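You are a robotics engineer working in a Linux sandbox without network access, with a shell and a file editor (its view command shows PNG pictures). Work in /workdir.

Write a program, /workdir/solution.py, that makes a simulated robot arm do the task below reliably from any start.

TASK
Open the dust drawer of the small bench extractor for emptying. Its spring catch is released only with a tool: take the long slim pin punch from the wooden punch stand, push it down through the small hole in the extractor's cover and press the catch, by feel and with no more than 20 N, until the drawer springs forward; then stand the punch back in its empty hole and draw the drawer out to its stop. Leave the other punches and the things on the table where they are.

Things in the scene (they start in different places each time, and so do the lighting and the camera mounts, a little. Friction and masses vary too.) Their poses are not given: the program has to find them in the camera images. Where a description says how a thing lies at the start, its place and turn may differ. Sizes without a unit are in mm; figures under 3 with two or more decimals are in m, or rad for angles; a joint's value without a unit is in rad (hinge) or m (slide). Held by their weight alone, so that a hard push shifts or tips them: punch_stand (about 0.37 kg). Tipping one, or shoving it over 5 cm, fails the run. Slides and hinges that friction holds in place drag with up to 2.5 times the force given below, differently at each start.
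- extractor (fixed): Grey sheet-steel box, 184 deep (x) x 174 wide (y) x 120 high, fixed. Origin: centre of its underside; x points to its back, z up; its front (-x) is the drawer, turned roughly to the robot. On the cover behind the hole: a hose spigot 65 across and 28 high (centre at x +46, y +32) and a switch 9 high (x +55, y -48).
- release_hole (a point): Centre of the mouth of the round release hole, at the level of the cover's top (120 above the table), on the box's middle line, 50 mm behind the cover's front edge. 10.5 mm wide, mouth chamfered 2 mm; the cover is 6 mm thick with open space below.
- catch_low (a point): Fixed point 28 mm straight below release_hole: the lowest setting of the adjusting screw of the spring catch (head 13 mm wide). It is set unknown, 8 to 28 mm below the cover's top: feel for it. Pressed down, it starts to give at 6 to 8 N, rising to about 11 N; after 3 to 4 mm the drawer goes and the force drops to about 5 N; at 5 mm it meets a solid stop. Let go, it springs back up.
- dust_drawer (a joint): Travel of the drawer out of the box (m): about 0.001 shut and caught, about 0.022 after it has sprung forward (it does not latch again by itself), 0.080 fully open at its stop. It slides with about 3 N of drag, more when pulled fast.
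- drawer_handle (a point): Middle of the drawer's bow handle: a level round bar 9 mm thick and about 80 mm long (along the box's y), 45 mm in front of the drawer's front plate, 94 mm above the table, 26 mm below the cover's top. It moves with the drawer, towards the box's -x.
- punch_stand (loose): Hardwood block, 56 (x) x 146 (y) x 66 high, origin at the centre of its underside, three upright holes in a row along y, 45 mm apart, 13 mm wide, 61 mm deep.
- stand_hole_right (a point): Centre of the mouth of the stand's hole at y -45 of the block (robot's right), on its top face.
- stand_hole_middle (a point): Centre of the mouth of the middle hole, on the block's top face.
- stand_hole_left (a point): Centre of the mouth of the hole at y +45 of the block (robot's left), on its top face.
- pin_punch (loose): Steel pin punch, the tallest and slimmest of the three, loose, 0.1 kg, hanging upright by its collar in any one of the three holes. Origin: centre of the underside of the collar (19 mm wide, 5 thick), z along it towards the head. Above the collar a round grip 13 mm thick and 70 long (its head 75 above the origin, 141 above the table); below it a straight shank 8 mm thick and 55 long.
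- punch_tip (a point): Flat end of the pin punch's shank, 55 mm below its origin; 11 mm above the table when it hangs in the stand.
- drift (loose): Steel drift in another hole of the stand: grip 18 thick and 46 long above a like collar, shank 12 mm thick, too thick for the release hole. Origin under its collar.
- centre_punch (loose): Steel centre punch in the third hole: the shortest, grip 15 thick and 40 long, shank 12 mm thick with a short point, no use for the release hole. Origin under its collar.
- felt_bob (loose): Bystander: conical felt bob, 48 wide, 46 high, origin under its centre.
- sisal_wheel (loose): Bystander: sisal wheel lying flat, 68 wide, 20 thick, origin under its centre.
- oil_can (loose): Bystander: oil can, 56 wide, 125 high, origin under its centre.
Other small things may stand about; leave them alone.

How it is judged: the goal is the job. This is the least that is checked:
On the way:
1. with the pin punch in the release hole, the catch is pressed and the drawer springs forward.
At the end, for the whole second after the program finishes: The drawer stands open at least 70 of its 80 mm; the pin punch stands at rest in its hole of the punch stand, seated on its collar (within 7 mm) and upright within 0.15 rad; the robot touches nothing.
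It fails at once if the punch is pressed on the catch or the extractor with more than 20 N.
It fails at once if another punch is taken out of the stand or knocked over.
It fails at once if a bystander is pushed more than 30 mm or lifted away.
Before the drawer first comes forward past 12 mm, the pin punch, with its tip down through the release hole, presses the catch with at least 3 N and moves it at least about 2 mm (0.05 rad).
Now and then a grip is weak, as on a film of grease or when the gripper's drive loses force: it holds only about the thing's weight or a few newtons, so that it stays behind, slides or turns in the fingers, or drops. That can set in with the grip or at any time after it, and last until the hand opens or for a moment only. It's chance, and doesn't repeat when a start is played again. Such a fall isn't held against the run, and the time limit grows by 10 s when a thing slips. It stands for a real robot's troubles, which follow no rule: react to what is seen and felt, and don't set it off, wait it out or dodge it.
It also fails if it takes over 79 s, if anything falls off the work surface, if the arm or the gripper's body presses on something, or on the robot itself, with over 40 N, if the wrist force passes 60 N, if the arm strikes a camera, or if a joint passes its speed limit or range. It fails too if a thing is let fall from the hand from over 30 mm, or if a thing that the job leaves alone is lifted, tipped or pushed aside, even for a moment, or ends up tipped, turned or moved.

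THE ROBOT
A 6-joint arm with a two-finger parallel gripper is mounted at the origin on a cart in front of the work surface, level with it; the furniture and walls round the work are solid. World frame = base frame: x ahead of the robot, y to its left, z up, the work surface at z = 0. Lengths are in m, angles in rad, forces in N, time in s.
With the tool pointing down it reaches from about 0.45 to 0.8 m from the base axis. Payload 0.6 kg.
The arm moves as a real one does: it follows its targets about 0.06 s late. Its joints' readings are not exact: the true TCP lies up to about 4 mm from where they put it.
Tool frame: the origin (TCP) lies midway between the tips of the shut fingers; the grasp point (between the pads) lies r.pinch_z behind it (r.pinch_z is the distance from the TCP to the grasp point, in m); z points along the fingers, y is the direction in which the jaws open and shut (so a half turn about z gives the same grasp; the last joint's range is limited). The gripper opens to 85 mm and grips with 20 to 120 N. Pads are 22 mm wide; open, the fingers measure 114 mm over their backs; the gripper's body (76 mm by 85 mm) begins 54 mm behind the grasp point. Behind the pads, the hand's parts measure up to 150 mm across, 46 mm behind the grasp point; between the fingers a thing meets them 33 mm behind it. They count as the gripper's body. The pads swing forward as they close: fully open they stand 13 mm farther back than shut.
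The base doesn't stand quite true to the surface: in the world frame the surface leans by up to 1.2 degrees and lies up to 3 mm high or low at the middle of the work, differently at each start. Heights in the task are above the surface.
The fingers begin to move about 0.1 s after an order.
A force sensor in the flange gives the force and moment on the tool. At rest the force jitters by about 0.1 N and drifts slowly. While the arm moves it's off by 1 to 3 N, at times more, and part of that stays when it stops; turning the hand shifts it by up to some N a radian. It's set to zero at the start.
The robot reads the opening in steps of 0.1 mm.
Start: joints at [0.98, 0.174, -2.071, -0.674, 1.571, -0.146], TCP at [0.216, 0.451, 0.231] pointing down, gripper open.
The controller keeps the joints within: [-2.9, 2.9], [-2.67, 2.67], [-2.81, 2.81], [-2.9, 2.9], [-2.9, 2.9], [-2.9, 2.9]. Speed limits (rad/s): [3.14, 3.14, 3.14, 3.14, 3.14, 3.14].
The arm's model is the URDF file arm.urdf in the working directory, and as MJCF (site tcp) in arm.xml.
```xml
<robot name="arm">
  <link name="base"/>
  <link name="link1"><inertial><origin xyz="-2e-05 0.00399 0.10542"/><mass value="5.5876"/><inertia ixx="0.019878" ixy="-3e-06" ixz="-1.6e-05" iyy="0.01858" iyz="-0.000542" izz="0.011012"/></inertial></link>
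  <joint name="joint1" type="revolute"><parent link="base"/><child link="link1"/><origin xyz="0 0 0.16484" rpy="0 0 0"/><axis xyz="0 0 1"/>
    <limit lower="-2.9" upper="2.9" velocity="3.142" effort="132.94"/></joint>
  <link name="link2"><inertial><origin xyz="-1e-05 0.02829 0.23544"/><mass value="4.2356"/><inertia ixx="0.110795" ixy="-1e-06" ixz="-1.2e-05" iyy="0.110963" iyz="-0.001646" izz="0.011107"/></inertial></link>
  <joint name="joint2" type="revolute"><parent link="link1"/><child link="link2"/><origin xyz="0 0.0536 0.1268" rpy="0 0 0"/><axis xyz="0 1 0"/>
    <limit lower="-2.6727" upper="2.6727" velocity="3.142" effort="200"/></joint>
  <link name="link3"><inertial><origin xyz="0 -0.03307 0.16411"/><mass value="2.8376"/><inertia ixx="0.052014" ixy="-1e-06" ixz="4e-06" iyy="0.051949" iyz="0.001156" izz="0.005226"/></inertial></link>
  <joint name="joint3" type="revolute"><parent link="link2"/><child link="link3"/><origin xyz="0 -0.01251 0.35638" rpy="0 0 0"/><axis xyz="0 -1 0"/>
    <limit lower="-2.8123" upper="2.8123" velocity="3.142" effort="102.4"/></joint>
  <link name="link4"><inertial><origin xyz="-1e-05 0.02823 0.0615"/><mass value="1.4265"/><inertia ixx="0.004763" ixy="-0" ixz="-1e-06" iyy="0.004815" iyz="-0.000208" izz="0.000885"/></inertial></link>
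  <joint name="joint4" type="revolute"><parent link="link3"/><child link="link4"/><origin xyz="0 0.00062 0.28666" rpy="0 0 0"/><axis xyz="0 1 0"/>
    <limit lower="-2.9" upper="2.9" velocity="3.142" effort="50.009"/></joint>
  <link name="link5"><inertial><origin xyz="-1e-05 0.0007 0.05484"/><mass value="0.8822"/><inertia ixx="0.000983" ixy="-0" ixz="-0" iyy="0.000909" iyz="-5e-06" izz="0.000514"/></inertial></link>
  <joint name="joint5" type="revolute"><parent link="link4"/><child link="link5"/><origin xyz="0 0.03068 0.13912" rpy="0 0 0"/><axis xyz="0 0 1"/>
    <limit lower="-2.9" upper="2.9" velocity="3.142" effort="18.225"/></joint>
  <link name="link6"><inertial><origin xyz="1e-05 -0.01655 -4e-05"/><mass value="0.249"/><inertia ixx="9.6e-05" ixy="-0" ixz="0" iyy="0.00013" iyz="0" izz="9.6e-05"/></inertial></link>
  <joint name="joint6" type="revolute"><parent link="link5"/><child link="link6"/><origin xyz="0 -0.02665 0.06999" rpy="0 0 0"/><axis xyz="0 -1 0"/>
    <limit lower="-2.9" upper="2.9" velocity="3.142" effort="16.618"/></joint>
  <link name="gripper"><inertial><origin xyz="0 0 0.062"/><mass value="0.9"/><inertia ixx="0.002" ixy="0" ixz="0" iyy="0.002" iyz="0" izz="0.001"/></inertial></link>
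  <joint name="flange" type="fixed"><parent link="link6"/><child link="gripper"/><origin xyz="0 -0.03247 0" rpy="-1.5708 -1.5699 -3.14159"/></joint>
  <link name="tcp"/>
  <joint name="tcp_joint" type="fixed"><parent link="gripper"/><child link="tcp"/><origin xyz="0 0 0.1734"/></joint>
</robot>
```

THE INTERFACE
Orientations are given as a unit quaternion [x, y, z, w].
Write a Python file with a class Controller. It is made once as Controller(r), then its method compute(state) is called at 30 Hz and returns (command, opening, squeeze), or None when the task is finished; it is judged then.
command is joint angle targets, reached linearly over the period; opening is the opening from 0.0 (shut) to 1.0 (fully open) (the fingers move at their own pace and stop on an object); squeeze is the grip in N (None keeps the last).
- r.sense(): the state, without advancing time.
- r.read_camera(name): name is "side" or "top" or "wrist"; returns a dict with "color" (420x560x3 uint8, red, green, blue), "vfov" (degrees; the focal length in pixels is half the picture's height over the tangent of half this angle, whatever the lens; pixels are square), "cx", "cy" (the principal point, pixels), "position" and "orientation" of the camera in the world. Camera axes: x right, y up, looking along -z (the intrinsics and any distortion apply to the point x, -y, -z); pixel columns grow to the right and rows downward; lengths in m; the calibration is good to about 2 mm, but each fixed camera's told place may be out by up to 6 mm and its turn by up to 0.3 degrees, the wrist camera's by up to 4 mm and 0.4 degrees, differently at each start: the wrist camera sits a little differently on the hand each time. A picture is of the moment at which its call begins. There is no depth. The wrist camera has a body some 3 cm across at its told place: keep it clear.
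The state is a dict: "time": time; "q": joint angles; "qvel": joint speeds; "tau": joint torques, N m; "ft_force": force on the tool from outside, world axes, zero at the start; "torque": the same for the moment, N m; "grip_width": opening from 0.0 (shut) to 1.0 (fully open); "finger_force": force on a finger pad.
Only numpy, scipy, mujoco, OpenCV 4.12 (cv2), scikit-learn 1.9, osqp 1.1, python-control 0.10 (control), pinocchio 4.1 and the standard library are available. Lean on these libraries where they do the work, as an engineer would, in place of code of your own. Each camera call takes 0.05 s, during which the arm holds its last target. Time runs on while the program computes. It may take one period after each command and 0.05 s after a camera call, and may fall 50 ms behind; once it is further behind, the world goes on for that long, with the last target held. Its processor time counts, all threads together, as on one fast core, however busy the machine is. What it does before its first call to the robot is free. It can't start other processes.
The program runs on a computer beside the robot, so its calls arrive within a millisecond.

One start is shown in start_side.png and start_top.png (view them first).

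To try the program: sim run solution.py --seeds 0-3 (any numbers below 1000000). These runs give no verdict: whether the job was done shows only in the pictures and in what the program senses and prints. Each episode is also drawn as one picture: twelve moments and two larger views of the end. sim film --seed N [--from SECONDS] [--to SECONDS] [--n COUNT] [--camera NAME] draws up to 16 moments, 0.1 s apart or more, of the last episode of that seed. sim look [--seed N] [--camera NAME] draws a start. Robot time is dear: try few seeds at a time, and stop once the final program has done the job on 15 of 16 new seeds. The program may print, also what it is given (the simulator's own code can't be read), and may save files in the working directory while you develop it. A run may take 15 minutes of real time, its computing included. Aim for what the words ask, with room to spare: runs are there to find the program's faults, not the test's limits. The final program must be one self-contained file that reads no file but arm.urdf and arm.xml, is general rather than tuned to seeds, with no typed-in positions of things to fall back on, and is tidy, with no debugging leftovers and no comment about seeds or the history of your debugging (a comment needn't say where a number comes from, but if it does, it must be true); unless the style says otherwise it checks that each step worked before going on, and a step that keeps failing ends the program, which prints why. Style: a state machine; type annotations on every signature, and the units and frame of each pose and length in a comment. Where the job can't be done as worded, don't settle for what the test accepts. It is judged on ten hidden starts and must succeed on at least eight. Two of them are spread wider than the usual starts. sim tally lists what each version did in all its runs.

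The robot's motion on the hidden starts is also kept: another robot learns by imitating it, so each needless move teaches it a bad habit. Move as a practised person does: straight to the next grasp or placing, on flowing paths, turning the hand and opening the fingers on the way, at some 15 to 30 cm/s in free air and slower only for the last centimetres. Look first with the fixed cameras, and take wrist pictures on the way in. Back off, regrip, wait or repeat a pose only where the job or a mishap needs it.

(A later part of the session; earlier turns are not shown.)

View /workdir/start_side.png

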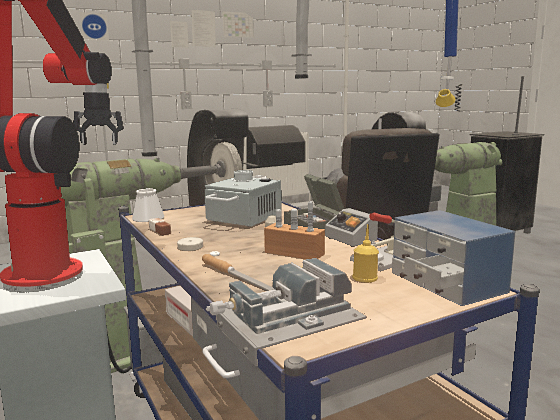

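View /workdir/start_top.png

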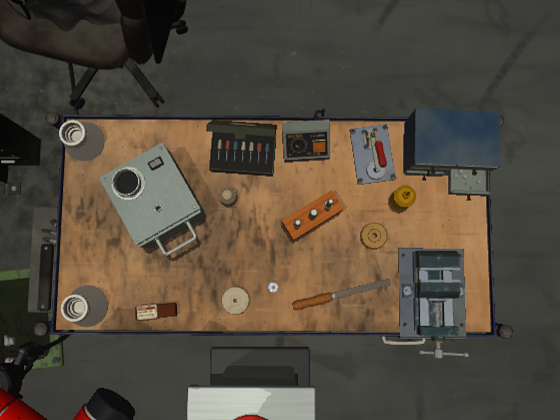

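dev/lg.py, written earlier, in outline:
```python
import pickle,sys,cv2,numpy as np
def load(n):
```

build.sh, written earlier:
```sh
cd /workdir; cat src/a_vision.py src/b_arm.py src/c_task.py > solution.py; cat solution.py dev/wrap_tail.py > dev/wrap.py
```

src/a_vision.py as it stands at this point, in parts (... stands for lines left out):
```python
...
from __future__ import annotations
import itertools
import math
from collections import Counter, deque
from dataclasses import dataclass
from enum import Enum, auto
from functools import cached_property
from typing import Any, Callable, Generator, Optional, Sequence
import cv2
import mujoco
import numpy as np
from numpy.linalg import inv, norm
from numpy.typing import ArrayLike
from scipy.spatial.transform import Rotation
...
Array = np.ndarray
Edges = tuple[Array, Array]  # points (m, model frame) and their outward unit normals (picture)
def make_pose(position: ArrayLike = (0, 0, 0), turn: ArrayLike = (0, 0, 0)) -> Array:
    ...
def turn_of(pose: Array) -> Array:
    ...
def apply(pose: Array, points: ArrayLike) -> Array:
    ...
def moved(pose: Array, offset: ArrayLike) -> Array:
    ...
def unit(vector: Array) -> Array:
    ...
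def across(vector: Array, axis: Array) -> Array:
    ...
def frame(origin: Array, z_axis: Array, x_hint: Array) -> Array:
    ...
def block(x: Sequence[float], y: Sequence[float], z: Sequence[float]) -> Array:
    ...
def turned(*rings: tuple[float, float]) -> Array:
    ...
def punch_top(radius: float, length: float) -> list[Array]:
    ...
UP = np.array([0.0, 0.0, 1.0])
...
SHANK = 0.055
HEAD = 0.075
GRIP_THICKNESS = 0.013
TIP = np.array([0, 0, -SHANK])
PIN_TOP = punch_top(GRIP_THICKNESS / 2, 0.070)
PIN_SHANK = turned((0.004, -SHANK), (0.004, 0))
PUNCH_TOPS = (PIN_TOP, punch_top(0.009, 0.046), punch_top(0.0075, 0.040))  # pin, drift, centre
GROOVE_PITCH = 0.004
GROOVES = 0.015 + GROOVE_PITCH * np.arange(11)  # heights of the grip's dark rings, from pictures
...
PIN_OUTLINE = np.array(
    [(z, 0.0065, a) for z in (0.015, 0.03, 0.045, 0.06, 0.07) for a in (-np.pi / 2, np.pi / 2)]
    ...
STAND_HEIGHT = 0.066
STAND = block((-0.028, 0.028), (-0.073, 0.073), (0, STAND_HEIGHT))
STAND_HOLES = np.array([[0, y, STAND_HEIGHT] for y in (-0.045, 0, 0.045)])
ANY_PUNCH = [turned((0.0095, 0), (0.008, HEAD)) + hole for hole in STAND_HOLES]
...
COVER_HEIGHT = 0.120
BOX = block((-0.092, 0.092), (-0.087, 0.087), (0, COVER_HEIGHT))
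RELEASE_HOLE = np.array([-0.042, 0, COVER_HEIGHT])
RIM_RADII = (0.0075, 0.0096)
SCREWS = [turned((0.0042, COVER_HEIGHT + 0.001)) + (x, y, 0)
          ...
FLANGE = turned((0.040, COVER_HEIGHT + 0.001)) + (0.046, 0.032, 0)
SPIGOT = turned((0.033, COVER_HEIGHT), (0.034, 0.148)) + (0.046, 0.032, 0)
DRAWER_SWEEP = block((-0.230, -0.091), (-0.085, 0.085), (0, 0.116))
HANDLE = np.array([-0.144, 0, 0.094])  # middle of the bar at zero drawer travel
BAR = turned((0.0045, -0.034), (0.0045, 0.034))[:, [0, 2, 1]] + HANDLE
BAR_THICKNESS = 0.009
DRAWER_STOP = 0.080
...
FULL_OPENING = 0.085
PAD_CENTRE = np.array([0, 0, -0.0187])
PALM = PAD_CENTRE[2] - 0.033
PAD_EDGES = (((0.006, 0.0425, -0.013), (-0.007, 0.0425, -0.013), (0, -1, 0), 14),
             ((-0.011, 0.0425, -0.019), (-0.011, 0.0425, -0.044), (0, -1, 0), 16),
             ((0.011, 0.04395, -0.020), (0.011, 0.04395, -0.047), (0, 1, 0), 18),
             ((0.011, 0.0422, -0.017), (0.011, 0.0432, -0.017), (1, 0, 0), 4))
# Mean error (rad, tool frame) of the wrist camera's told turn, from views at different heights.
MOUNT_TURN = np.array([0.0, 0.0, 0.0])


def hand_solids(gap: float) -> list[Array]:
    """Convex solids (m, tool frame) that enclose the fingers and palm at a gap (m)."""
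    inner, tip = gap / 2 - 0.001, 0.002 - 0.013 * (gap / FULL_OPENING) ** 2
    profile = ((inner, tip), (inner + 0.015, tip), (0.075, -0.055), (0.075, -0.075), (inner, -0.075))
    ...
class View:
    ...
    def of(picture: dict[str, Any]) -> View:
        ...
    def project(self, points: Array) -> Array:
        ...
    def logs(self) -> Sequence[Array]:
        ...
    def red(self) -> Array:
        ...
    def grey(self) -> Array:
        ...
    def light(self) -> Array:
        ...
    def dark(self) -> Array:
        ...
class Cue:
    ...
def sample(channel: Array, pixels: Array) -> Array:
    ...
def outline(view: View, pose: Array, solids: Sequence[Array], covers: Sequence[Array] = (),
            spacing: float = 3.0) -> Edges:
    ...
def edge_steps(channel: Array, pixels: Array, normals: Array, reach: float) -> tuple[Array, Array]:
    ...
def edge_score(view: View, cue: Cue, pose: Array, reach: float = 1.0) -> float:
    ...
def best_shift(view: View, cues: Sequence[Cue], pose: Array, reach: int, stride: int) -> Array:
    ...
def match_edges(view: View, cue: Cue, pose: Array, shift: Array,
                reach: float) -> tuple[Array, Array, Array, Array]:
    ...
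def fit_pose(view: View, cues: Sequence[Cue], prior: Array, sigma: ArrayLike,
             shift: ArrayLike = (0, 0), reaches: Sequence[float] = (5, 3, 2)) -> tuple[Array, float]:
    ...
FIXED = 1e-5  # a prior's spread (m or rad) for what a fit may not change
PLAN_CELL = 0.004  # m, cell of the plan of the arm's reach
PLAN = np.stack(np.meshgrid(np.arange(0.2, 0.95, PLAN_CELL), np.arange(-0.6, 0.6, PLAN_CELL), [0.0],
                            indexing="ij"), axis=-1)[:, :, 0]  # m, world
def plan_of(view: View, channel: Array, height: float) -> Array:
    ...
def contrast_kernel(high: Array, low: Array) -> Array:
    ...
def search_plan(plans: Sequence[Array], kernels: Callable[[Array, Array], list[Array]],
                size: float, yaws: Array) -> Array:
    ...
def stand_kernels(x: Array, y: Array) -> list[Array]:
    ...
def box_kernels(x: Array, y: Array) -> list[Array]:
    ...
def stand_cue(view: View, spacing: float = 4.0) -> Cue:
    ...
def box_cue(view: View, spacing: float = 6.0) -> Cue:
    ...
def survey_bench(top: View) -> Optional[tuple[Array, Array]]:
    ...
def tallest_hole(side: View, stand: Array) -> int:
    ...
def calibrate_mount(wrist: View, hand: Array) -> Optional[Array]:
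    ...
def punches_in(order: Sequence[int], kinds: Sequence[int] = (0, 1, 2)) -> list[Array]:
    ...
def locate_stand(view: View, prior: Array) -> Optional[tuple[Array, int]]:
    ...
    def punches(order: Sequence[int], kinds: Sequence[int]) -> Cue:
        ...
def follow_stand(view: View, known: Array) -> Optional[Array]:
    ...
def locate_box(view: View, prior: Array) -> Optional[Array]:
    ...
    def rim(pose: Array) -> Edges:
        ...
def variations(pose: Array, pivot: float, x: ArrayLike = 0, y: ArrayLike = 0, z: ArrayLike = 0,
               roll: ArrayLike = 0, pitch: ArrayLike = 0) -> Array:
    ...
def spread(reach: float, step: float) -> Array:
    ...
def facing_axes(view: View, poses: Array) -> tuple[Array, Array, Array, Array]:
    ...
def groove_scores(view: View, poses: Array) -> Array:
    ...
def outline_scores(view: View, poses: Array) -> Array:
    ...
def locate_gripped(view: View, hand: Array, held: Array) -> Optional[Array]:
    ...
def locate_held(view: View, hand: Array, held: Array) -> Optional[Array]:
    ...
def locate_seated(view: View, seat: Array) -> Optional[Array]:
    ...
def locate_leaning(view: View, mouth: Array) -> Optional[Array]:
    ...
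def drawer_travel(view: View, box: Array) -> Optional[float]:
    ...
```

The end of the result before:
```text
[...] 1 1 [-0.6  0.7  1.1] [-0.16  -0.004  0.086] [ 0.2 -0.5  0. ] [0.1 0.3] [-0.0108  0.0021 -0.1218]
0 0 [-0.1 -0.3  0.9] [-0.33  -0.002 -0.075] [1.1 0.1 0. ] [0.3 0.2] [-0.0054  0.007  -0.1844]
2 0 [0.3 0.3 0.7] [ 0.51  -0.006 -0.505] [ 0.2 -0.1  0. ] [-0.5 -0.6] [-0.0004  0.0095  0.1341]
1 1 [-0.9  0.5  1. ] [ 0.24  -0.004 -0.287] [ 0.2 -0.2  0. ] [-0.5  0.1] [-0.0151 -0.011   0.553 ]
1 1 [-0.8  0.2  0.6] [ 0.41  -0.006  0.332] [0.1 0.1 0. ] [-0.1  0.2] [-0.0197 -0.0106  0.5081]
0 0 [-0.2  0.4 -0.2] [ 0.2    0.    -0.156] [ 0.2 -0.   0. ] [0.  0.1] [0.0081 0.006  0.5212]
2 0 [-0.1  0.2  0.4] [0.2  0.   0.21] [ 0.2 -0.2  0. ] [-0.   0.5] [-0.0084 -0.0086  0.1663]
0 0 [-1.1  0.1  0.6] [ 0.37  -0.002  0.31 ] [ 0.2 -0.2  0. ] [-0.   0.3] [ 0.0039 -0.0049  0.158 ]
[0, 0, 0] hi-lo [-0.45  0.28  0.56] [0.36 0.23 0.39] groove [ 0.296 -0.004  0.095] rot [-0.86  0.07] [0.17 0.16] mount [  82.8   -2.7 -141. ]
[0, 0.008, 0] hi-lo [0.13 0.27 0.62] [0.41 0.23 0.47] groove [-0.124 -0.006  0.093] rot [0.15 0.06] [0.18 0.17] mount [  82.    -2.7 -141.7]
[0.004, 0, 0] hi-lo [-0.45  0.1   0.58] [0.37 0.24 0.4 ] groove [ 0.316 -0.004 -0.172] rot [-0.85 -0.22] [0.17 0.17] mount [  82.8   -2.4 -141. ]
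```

```bash
cd /workdir; sed -i 's/MOUNT_TURN = np.array(\[0.0, 0.0, 0.0\])/MOUNT_TURN = np.array([0.0015, 0.0066, 0.0])/' src/a_vision.py
cat > dev/fault_tail.py <<'E'

_W=Controller
class Controller(_W):
    """Faults: FAULT=(kind, step, nth visit, delay, arg)"""
    def __init__(s,r):
        super().__init__(r);s.vis=Counter();s.prev=None;s.t0=None;s.over=False;s.k=0
    def post(s,st,out):
        kind,step,nth,delay,arg=FAULT
        if s.step!=s.prev:
            s.prev=s.step;s.vis[s.step.name]+=1
            if s.step.name==step and s.vis[step]==nth: s.t0=st['time']+delay;s.z0=s.arm.hand[2,3]
        if out is None or s.t0 is None or s.over or st['time']<s.t0: return out
        q,o,f=out;s.k+=1
        if kind=='loose':
            if o>0.05 or (s.arm.hand[2,3]-s.z0>.047 and step=='LIFT'): s.over=True;return out
            if s.k==12: print('ff',round(st['finger_force'],1),round(s.arm.gap*1000,1))
            return q,arg/85,f
        if kind=='blip':
            if s.k>=arg[1]: s.over=True
            return q,arg[0]/85,f
        return out
    def check_place(s,view):
        ok=super().check_place(view)
        if FAULT[0]=='shift' and not s.over and s.step.name==FAULT[1]:
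            s.over=True
            if s.at_box: s.box=moved(s.box,FAULT[4])
            else: s.stand=moved(s.stand,FAULT[4])
        return ok
E
cat > dev/f.sh <<'E'
# usage: f.sh seed "fault"
cd /workdir; f=dev/fault_$1.py; (cat dev/wrap.py; echo "FAULT=$2"; cat dev/fault_tail.py) > $f; echo "== $2"; sim run $f --seeds $1 | grep -v "drawn\|printed\|^1 run" | sed 's/peaks (forces.*limit)//'; rm $f
E
sh dev/build.sh
sh dev/f.sh 16 "('loose','LIFT',1,0,14.)"; sh dev/f.sh 17 "('loose','PRESS',1,1.5,12.6)";  sh dev/f.sh 18 "('shift','CARRY',1,0,(0.008,0,0))"; sh dev/f.sh 19 "('blip','CARRY',1,.8,(14,2))"
```

```text
== ('loose','LIFT',1,0,14.)
seed 16: ran (23.23 s)
  : {'wrist_N': 12.2, 'joint_speed': 0.25}
    data/run_016.pkl
    [0.0] APPROACH [2.7] GRIP [3.9] LIFT ff 0.1 14.0
    the punch stayed behind: going on with REGRIP.
    [4.9] REGRIP [5.3] GRIP [6.5] LIFT [7.5] CARRY [9.1] PRESS [12.5] LIFT [13.2] CARRY_BACK [14.8] STOW [17.0] REACH [18.6] PULL Done: the punch is stowed and the drawer is 80 mm open.
    [21.9] DONE 
== ('loose','PRESS',1,1.5,12.6)
seed 17: ran (22.55 s)
  : {'wrist_N': 20.21, 'joint_speed': 0.44}
    data/run_017.pkl
    [0.0] APPROACH [2.5] GRIP [4.2] LIFT [5.2] CARRY [7.3] PRESS ff 8.1 12.7
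    [11.1] LIFT [11.8] CARRY_BACK [13.9] STOW [16.2] REACH [18.1] PULL Done: the punch is stowed and the drawer is 80 mm open.
    [21.2] DONE 
== ('shift','CARRY',1,0,(0.008,0,0))
seed 18: ran (23.48 s, 0.05 s of it while the program computed)
  : {'wrist_N': 14.29, 'joint_speed': 0.33}
    data/run_018.pkl
    [0.0] APPROACH [2.9] GRIP [4.0] LIFT [5.0] CARRY [6.9] PRESS the tip met the cover: going on with CARRY.
    [8.7] CARRY [9.1] PRESS [12.3] LIFT [12.9] CARRY_BACK [14.8] STOW [17.0] REACH [18.9] PULL Done: the punch is stowed and the drawer is 80 mm open.
    [22.1] DONE 
== ('blip','CARRY',1,.8,(14,2))
seed 19: ran (25.18 s, 0.23 s of it while the program computed)
  : {'wrist_N': 12.79, 'joint_speed': 0.32}
    data/run_019.pkl
    [0.0] APPROACH [3.0] GRIP [4.3] LIFT [5.2] CARRY [7.7] PRESS the punch slipped on the way to the catch: going on with SET_DOWN.
    [11.2] SET_DOWN [11.5] REGRIP [11.8] GRIP [12.9] LIFT [13.6] CARRY_BACK [16.0] STOW [18.2] REACH [20.6] PULL Done: the punch is stowed and the drawer is 80 mm open.
    [23.8] DONE
```

```bash
cd /workdir; sh dev/f.sh 20 "('loose','PRESS',1,1.5,12.96)" ; sh dev/f.sh 21 "('loose','LIFT',2,0.1,14.)"; sh dev/f.sh 22 "('blip','CARRY_BACK',1,.8,(14,3))"; sh dev/f.sh 23 "('shift','CARRY_BACK',1,0,(0.006,0,0))"; sh dev/f.sh 24 "('blip','CARRY',1,.9,(16,10))"; python - <<'E'
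import sys; sys.path.insert(0,'dev')
from lg import *
S,P=load(18);print([round(float((s['ft_force']-s['tare'])[2]),1) for s in S if 8.1<s['time']<8.8])
S,P=load(19);print([(p['tag'],(p['mem']['held'][[0,2,0],[3,3,2]]*1000).round(1)) for p in P[3:]])
E
python dev/lg.py 19
```

View /workdir/dev/m0.png

```text
== ('loose','PRESS',1,1.5,12.96)
seed 20: ran (25.11 s, 0.19 s of it while the program computed)
  : {'wrist_N': 10.7, 'joint_speed': 0.35}
    data/run_020.pkl
    [0.0] APPROACH [3.5] GRIP [4.7] LIFT [5.7] CARRY [8.2] PRESS ff 3.1 13.0
    the punch slipped on the way to the catch: going on with SET_DOWN.
    [11.0] SET_DOWN [11.3] REGRIP [11.6] GRIP [12.6] LIFT [13.3] CARRY_BACK [15.8] STOW [18.2] REACH [20.7] PULL Done: the punch is stowed and the drawer is 79 mm open.
    [23.8] DONE 
== ('loose','LIFT',2,0.1,14.)
seed 21: ran (28.55 s, 0.43 s of it while the program computed)
  : {'wrist_N': 17.47, 'joint_speed': 0.4}
    data/run_021.pkl
    [0.0] APPROACH [3.1] GRIP [4.3] LIFT [5.3] CARRY [7.5] PRESS [10.8] LIFT ff 0.1 14.0
    the punch slipped as it was lifted: going on with SET_DOWN.
    [11.4] SET_DOWN [12.2] REGRIP [12.5] GRIP [13.5] LIFT the punch slipped as it was lifted: going on with SET_DOWN.
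    [14.1] SET_DOWN [15.6] REGRIP [15.8] GRIP [16.7] LIFT [17.3] CARRY_BACK [19.5] STOW [21.8] REACH [23.9] PULL Done: the punch is stowed and the drawer is 80 mm open.
    [27.2] DONE 
== ('blip','CARRY_BACK',1,.8,(14,3))
seed 22: ran (13.95 s)
  : {'wrist_N': 9.82, 'joint_speed': 0.33}
    data/run_022.pkl
    [0.0] APPROACH [2.8] GRIP [3.9] LIFT [4.9] CARRY [6.8] PRESS [10.3] LIFT [10.9] CARRY_BACK the punch has left the hand: going on with REGRIP.
    [12.2] REGRIP lost
    [12.6] DONE 
== ('shift','CARRY_BACK',1,0,(0.006,0,0))
seed 23: ran (24.08 s, 0.05 s of it while the program computed)
  : {'wrist_N': 15.64, 'joint_speed': 0.36}
    data/run_023.pkl
    [0.0] APPROACH [3.1] GRIP [4.3] LIFT [5.3] CARRY [7.3] PRESS [10.6] LIFT [11.2] CARRY_BACK [13.3] STOW the tip met the stand: going on with CARRY_BACK.
    [14.5] CARRY_BACK [14.9] STOW [17.3] REACH [19.4] PULL Done: the punch is stowed and the drawer is 80 mm open.
    [22.7] DONE 
== ('blip','CARRY',1,.9,(16,10))
seed 24: ran (8.51 s, 0.21 s of it while the program computed)
  : {'wrist_N': 3.78, 'joint_speed': 0.43}
    data/run_024.pkl
    [0.0] APPROACH [2.8] GRIP [4.0] LIFT [5.0] CARRY the punch has left the hand: going on with REGRIP.
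    [6.5] REGRIP lost
    [7.0] DONE 
[1.0, 3.2, 4.1, 3.9, 4.2, 5.4, 6.2, 6.9, 4.3, 1.7, -0.1, -1.4, -2.1, -0.3, 0.9, 0.9, 0.6, 0.3, -0.6, -1.3]
[('approach', array([0., 0., 0.])), ('grip', array([0., 0., 0.])), ('lift', array([-0.7, 31.4, -8.4])), ('bring_over_hole', array([-0.7, 31.4, -8.4])), ('press', array([-0.9, 53.8, -4.4])), ('regrip', array([-0.9, 53.8, -4.4])), ('grip', array([-0.9, 53.8, -4.4])), ('lift', array([-0.4, 31.4,  0.3])), ('bring_over_hole', array([-0.4, 31.4,  0.3])), ('stow', array([-0.4, 31.4,  0.3])), ('reach', array([-0.4, 31.4,  0.3])), ('pull', array([-0.4, 31.4,  0.3]))]
```

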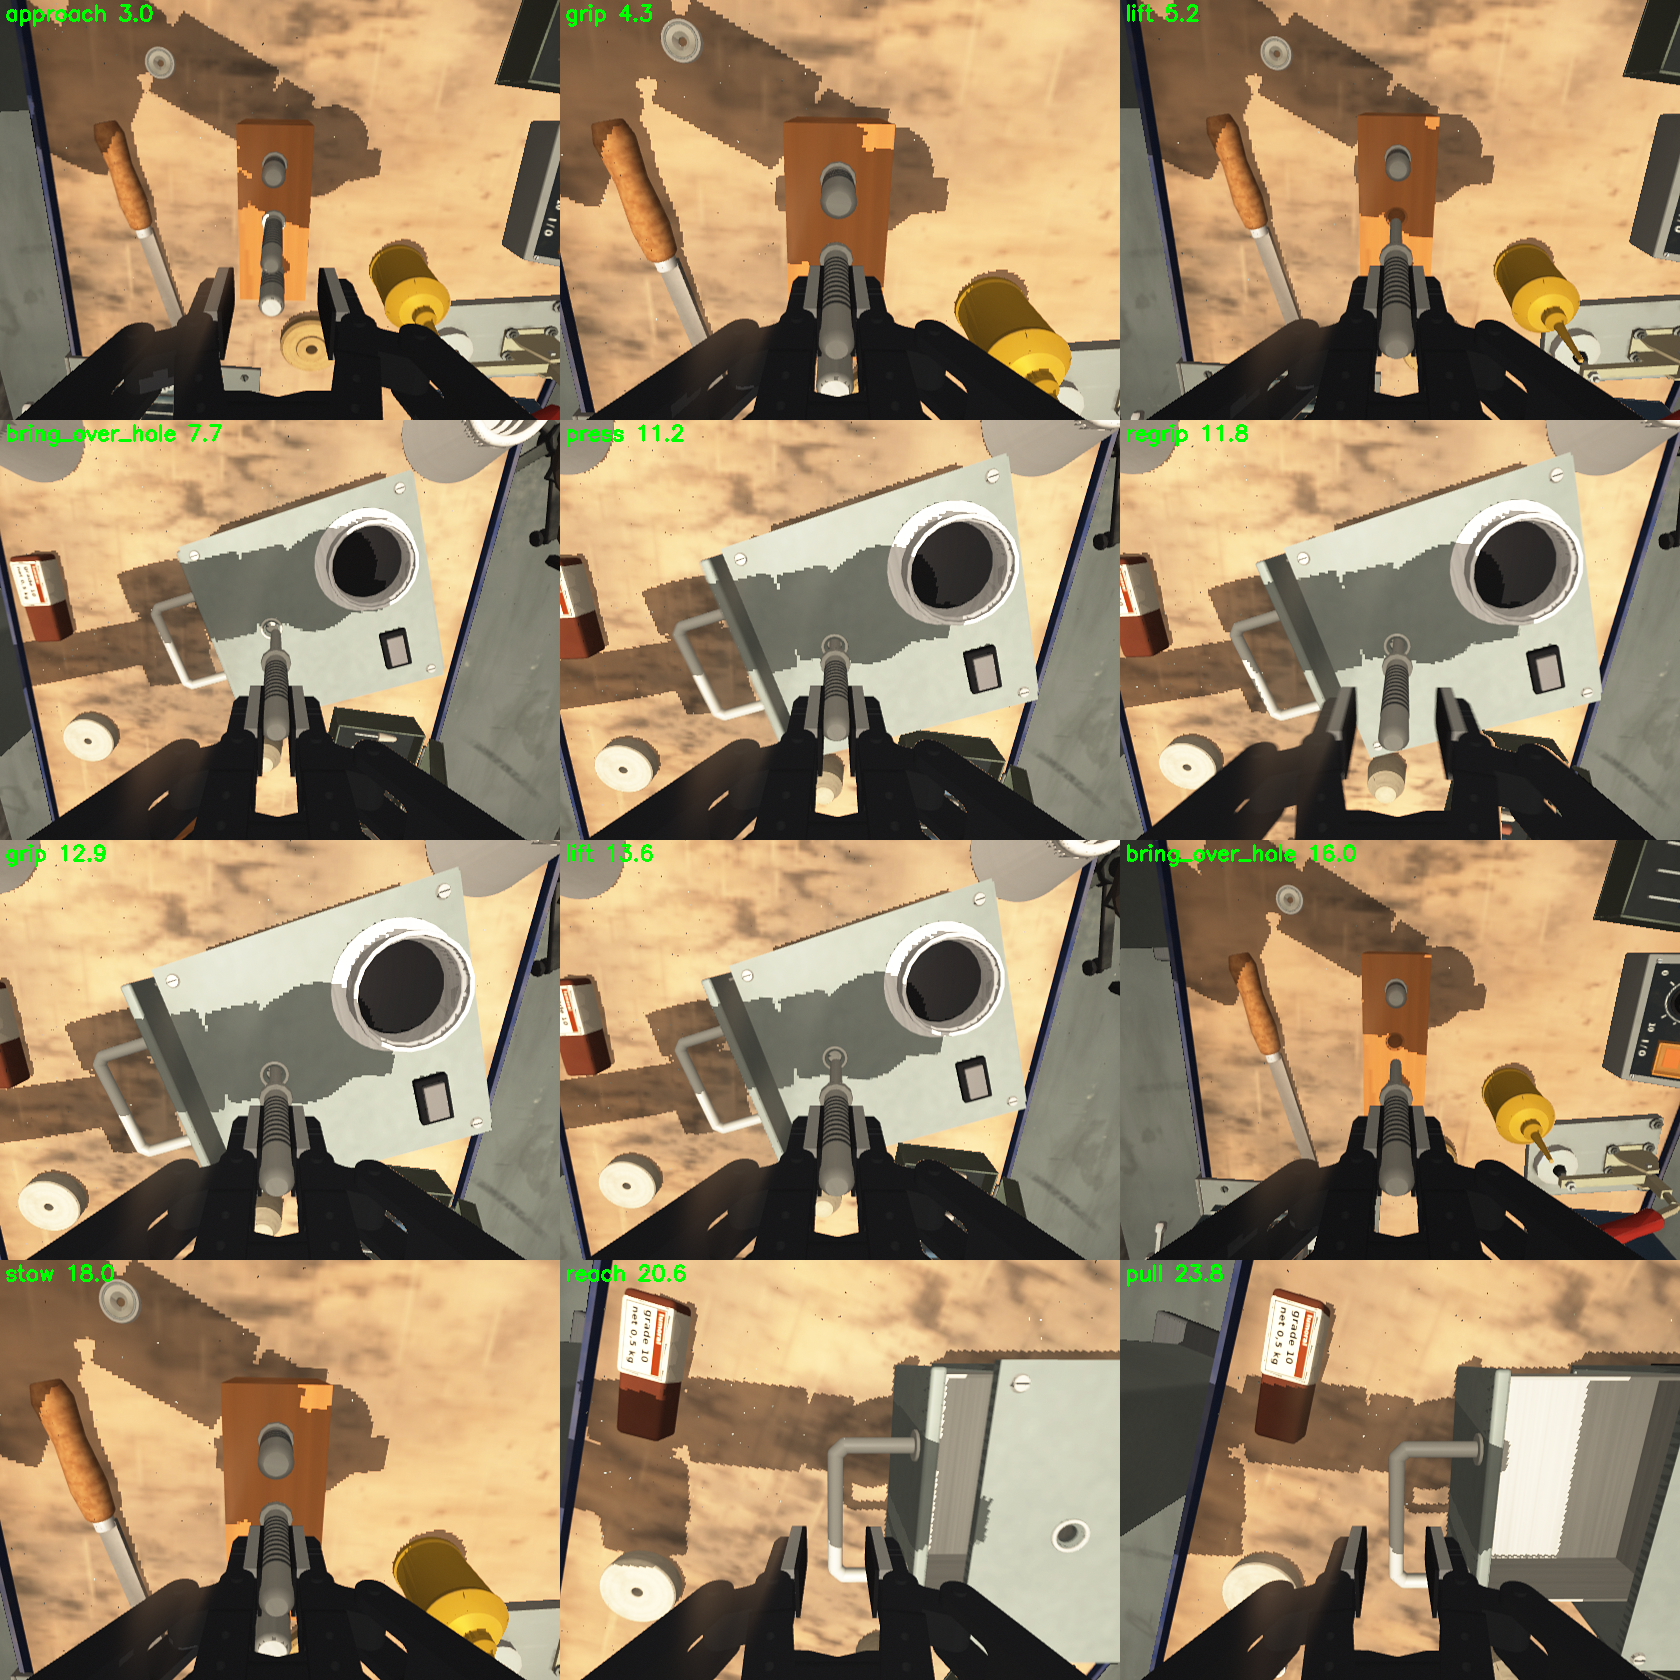

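```bash
cd /workdir; python - <<'E'
import sys,glob,os; sys.path.insert(0,'dev')
from lg import *
for n in (20,21):
  S,P=load(n)
  for p in P[3:]: print(p['tag'],round(p['st']['time'],1),(p['mem']['held'][[0,2,0],[3,3,2]]*1000).round(1),p['mem']['punch'][:3,2],p['mem']['punch'][:3,3],round(p['mem']['catch_depth'],4),round(p['st']['finger_force']),round(p['st']['grip_width']*85,1))
ims=[cv2.resize(p['color'][150:400,200:360],None,fx=1.5,fy=1.5) for p in P[6:16]];grid(ims,5)
a=[cv2.imread(max(glob.glob(f'pics/film_*_{s}.png'),key=os.path.getmtime))[675:] for s in (22,24)];cv2.imwrite('dev/m2.png',np.vstack(a))
E
```

View /workdir/dev/m0.png

View /workdir/dev/m2.png

```text
approach 3.5 [0. 0. 0.] [0. 0. 1.] [0. 0. 0.] 0.0 0 40.1
grip 4.7 [0. 0. 0.] [-0.0105  0.0121  0.9999] [ 0.5513 -0.2593  0.0672] 0.0 49 11.6
lift 5.7 [ 0.2 31.4 -0.7] [-0.0105  0.0121  0.9999] [ 0.5513 -0.2593  0.0672] 0.0 49 11.6
bring_over_hole 8.2 [ 0.2 31.4 -0.7] [-0.0105  0.0121  0.9999] [ 0.5513 -0.2593  0.0672] 0.0 49 11.6
press 11.0 [ 0.2 31.4 -0.7] [-0.0105  0.0121  0.9999] [ 0.5513 -0.2593  0.0672] 0.0 1 13.0
regrip 11.6 [-0.1 38.8  5.3] [-0.0105  0.0121  0.9999] [ 0.5513 -0.2593  0.0672] 0.0197 0 39.5
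grip 12.6 [-0.1 38.8  5.3] [-0.0086 -0.      1.    ] [0.5994 0.2199 0.1478] 0.0197 50 11.6
lift 13.3 [-0.3 31.3  1.9] [-0.0086 -0.      1.    ] [0.5994 0.2199 0.1478] 0.0197 49 11.6
bring_over_hole 15.8 [-0.3 31.3  1.9] [-0.0086 -0.      1.    ] [0.5994 0.2199 0.1478] 0.0197 49 11.6
stow 18.0 [-0.3 31.3  1.9] [-0.0086 -0.      1.    ] [0.5994 0.2199 0.1478] 0.0197 49 11.6
reach 20.7 [-0.3 31.3  1.9] [-0.0086 -0.      1.    ] [0.5994 0.2199 0.1478] 0.0197 0 28.0
pull 23.8 [-0.3 31.3  1.9] [-0.0086 -0.      1.    ] [0.5994 0.2199 0.1478] 0.0197 0 28.0
approach 3.1 [0. 0. 0.] [0. 0. 1.] [0. 0. 0.] 0.0 0 40.1
grip 4.3 [0. 0. 0.] [0.0107 0.0078 0.9999] [ 0.5523 -0.1328  0.0662] 0.0 50 11.6
lift 5.3 [  0.7  31.5 -12.9] [0.0107 0.0078 0.9999] [ 0.5523 -0.1328  0.0662] 0.0 49 11.6
bring_over_hole 7.5 [  0.7  31.5 -12.9] [0.0107 0.0078 0.9999] [ 0.5523 -0.1328  0.0662] 0.0 49 11.6
press 10.8 [  0.7  31.5 -12.9] [0.0107 0.0078 0.9999] [ 0.5523 -0.1328  0.0662] 0.0 50 11.6
lift 11.4 [  0.7  31.5 -12.9] [0.0107 0.0078 0.9999] [ 0.5523 -0.1328  0.0662] 0.0174 0 14.0
regrip 12.5 [  1.4  52.2 -18.9] [0.0107 0.0078 0.9999] [ 0.5523 -0.1328  0.0662] 0.0174 0 39.8
grip 13.5 [  1.4  52.2 -18.9] [0.0178 0.0107 0.9998] [0.6311 0.2376 0.1572] 0.0174 50 11.6
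lift 14.1 [ 0.1 31.   0. ] [0.0178 0.0107 0.9998] [0.6311 0.2376 0.1572] 0.0174 50 11.6
regrip 15.8 [ 0.3 33.9 -4. ] [0.0178 0.0107 0.9998] [0.6311 0.2376 0.1572] 0.0174 0 39.2
grip 16.7 [ 0.3 33.9 -4. ] [0.0238 0.0013 0.9997] [0.632  0.2373 0.1542] 0.0174 50 11.6
lift 17.3 [-0.1 30.8  5.8] [0.0238 0.0013 0.9997] [0.632  0.2373 0.1542] 0.0174 49 11.6
bring_over_hole 19.5 [-0.1 30.8  5.8] [0.0238 0.0013 0.9997] [0.632  0.2373 0.1542] 0.0174 49 11.6
stow 21.5 [-0.1 30.8  5.8] [0.0238 0.0013 0.9997] [0.632  0.2373 0.1542] 0.0174 50 11.6
reach 23.9 [-0.1 30.8  5.8] [0.0238 0.0013 0.9997] [0.632  0.2373 0.1542] 0.0174 0 28.0
pull 27.2 [-0.1 30.8  5.8] [0.0238 0.0013 0.9997] [0.632  0.2373 0.1542] 0.0174 0 28.0
```

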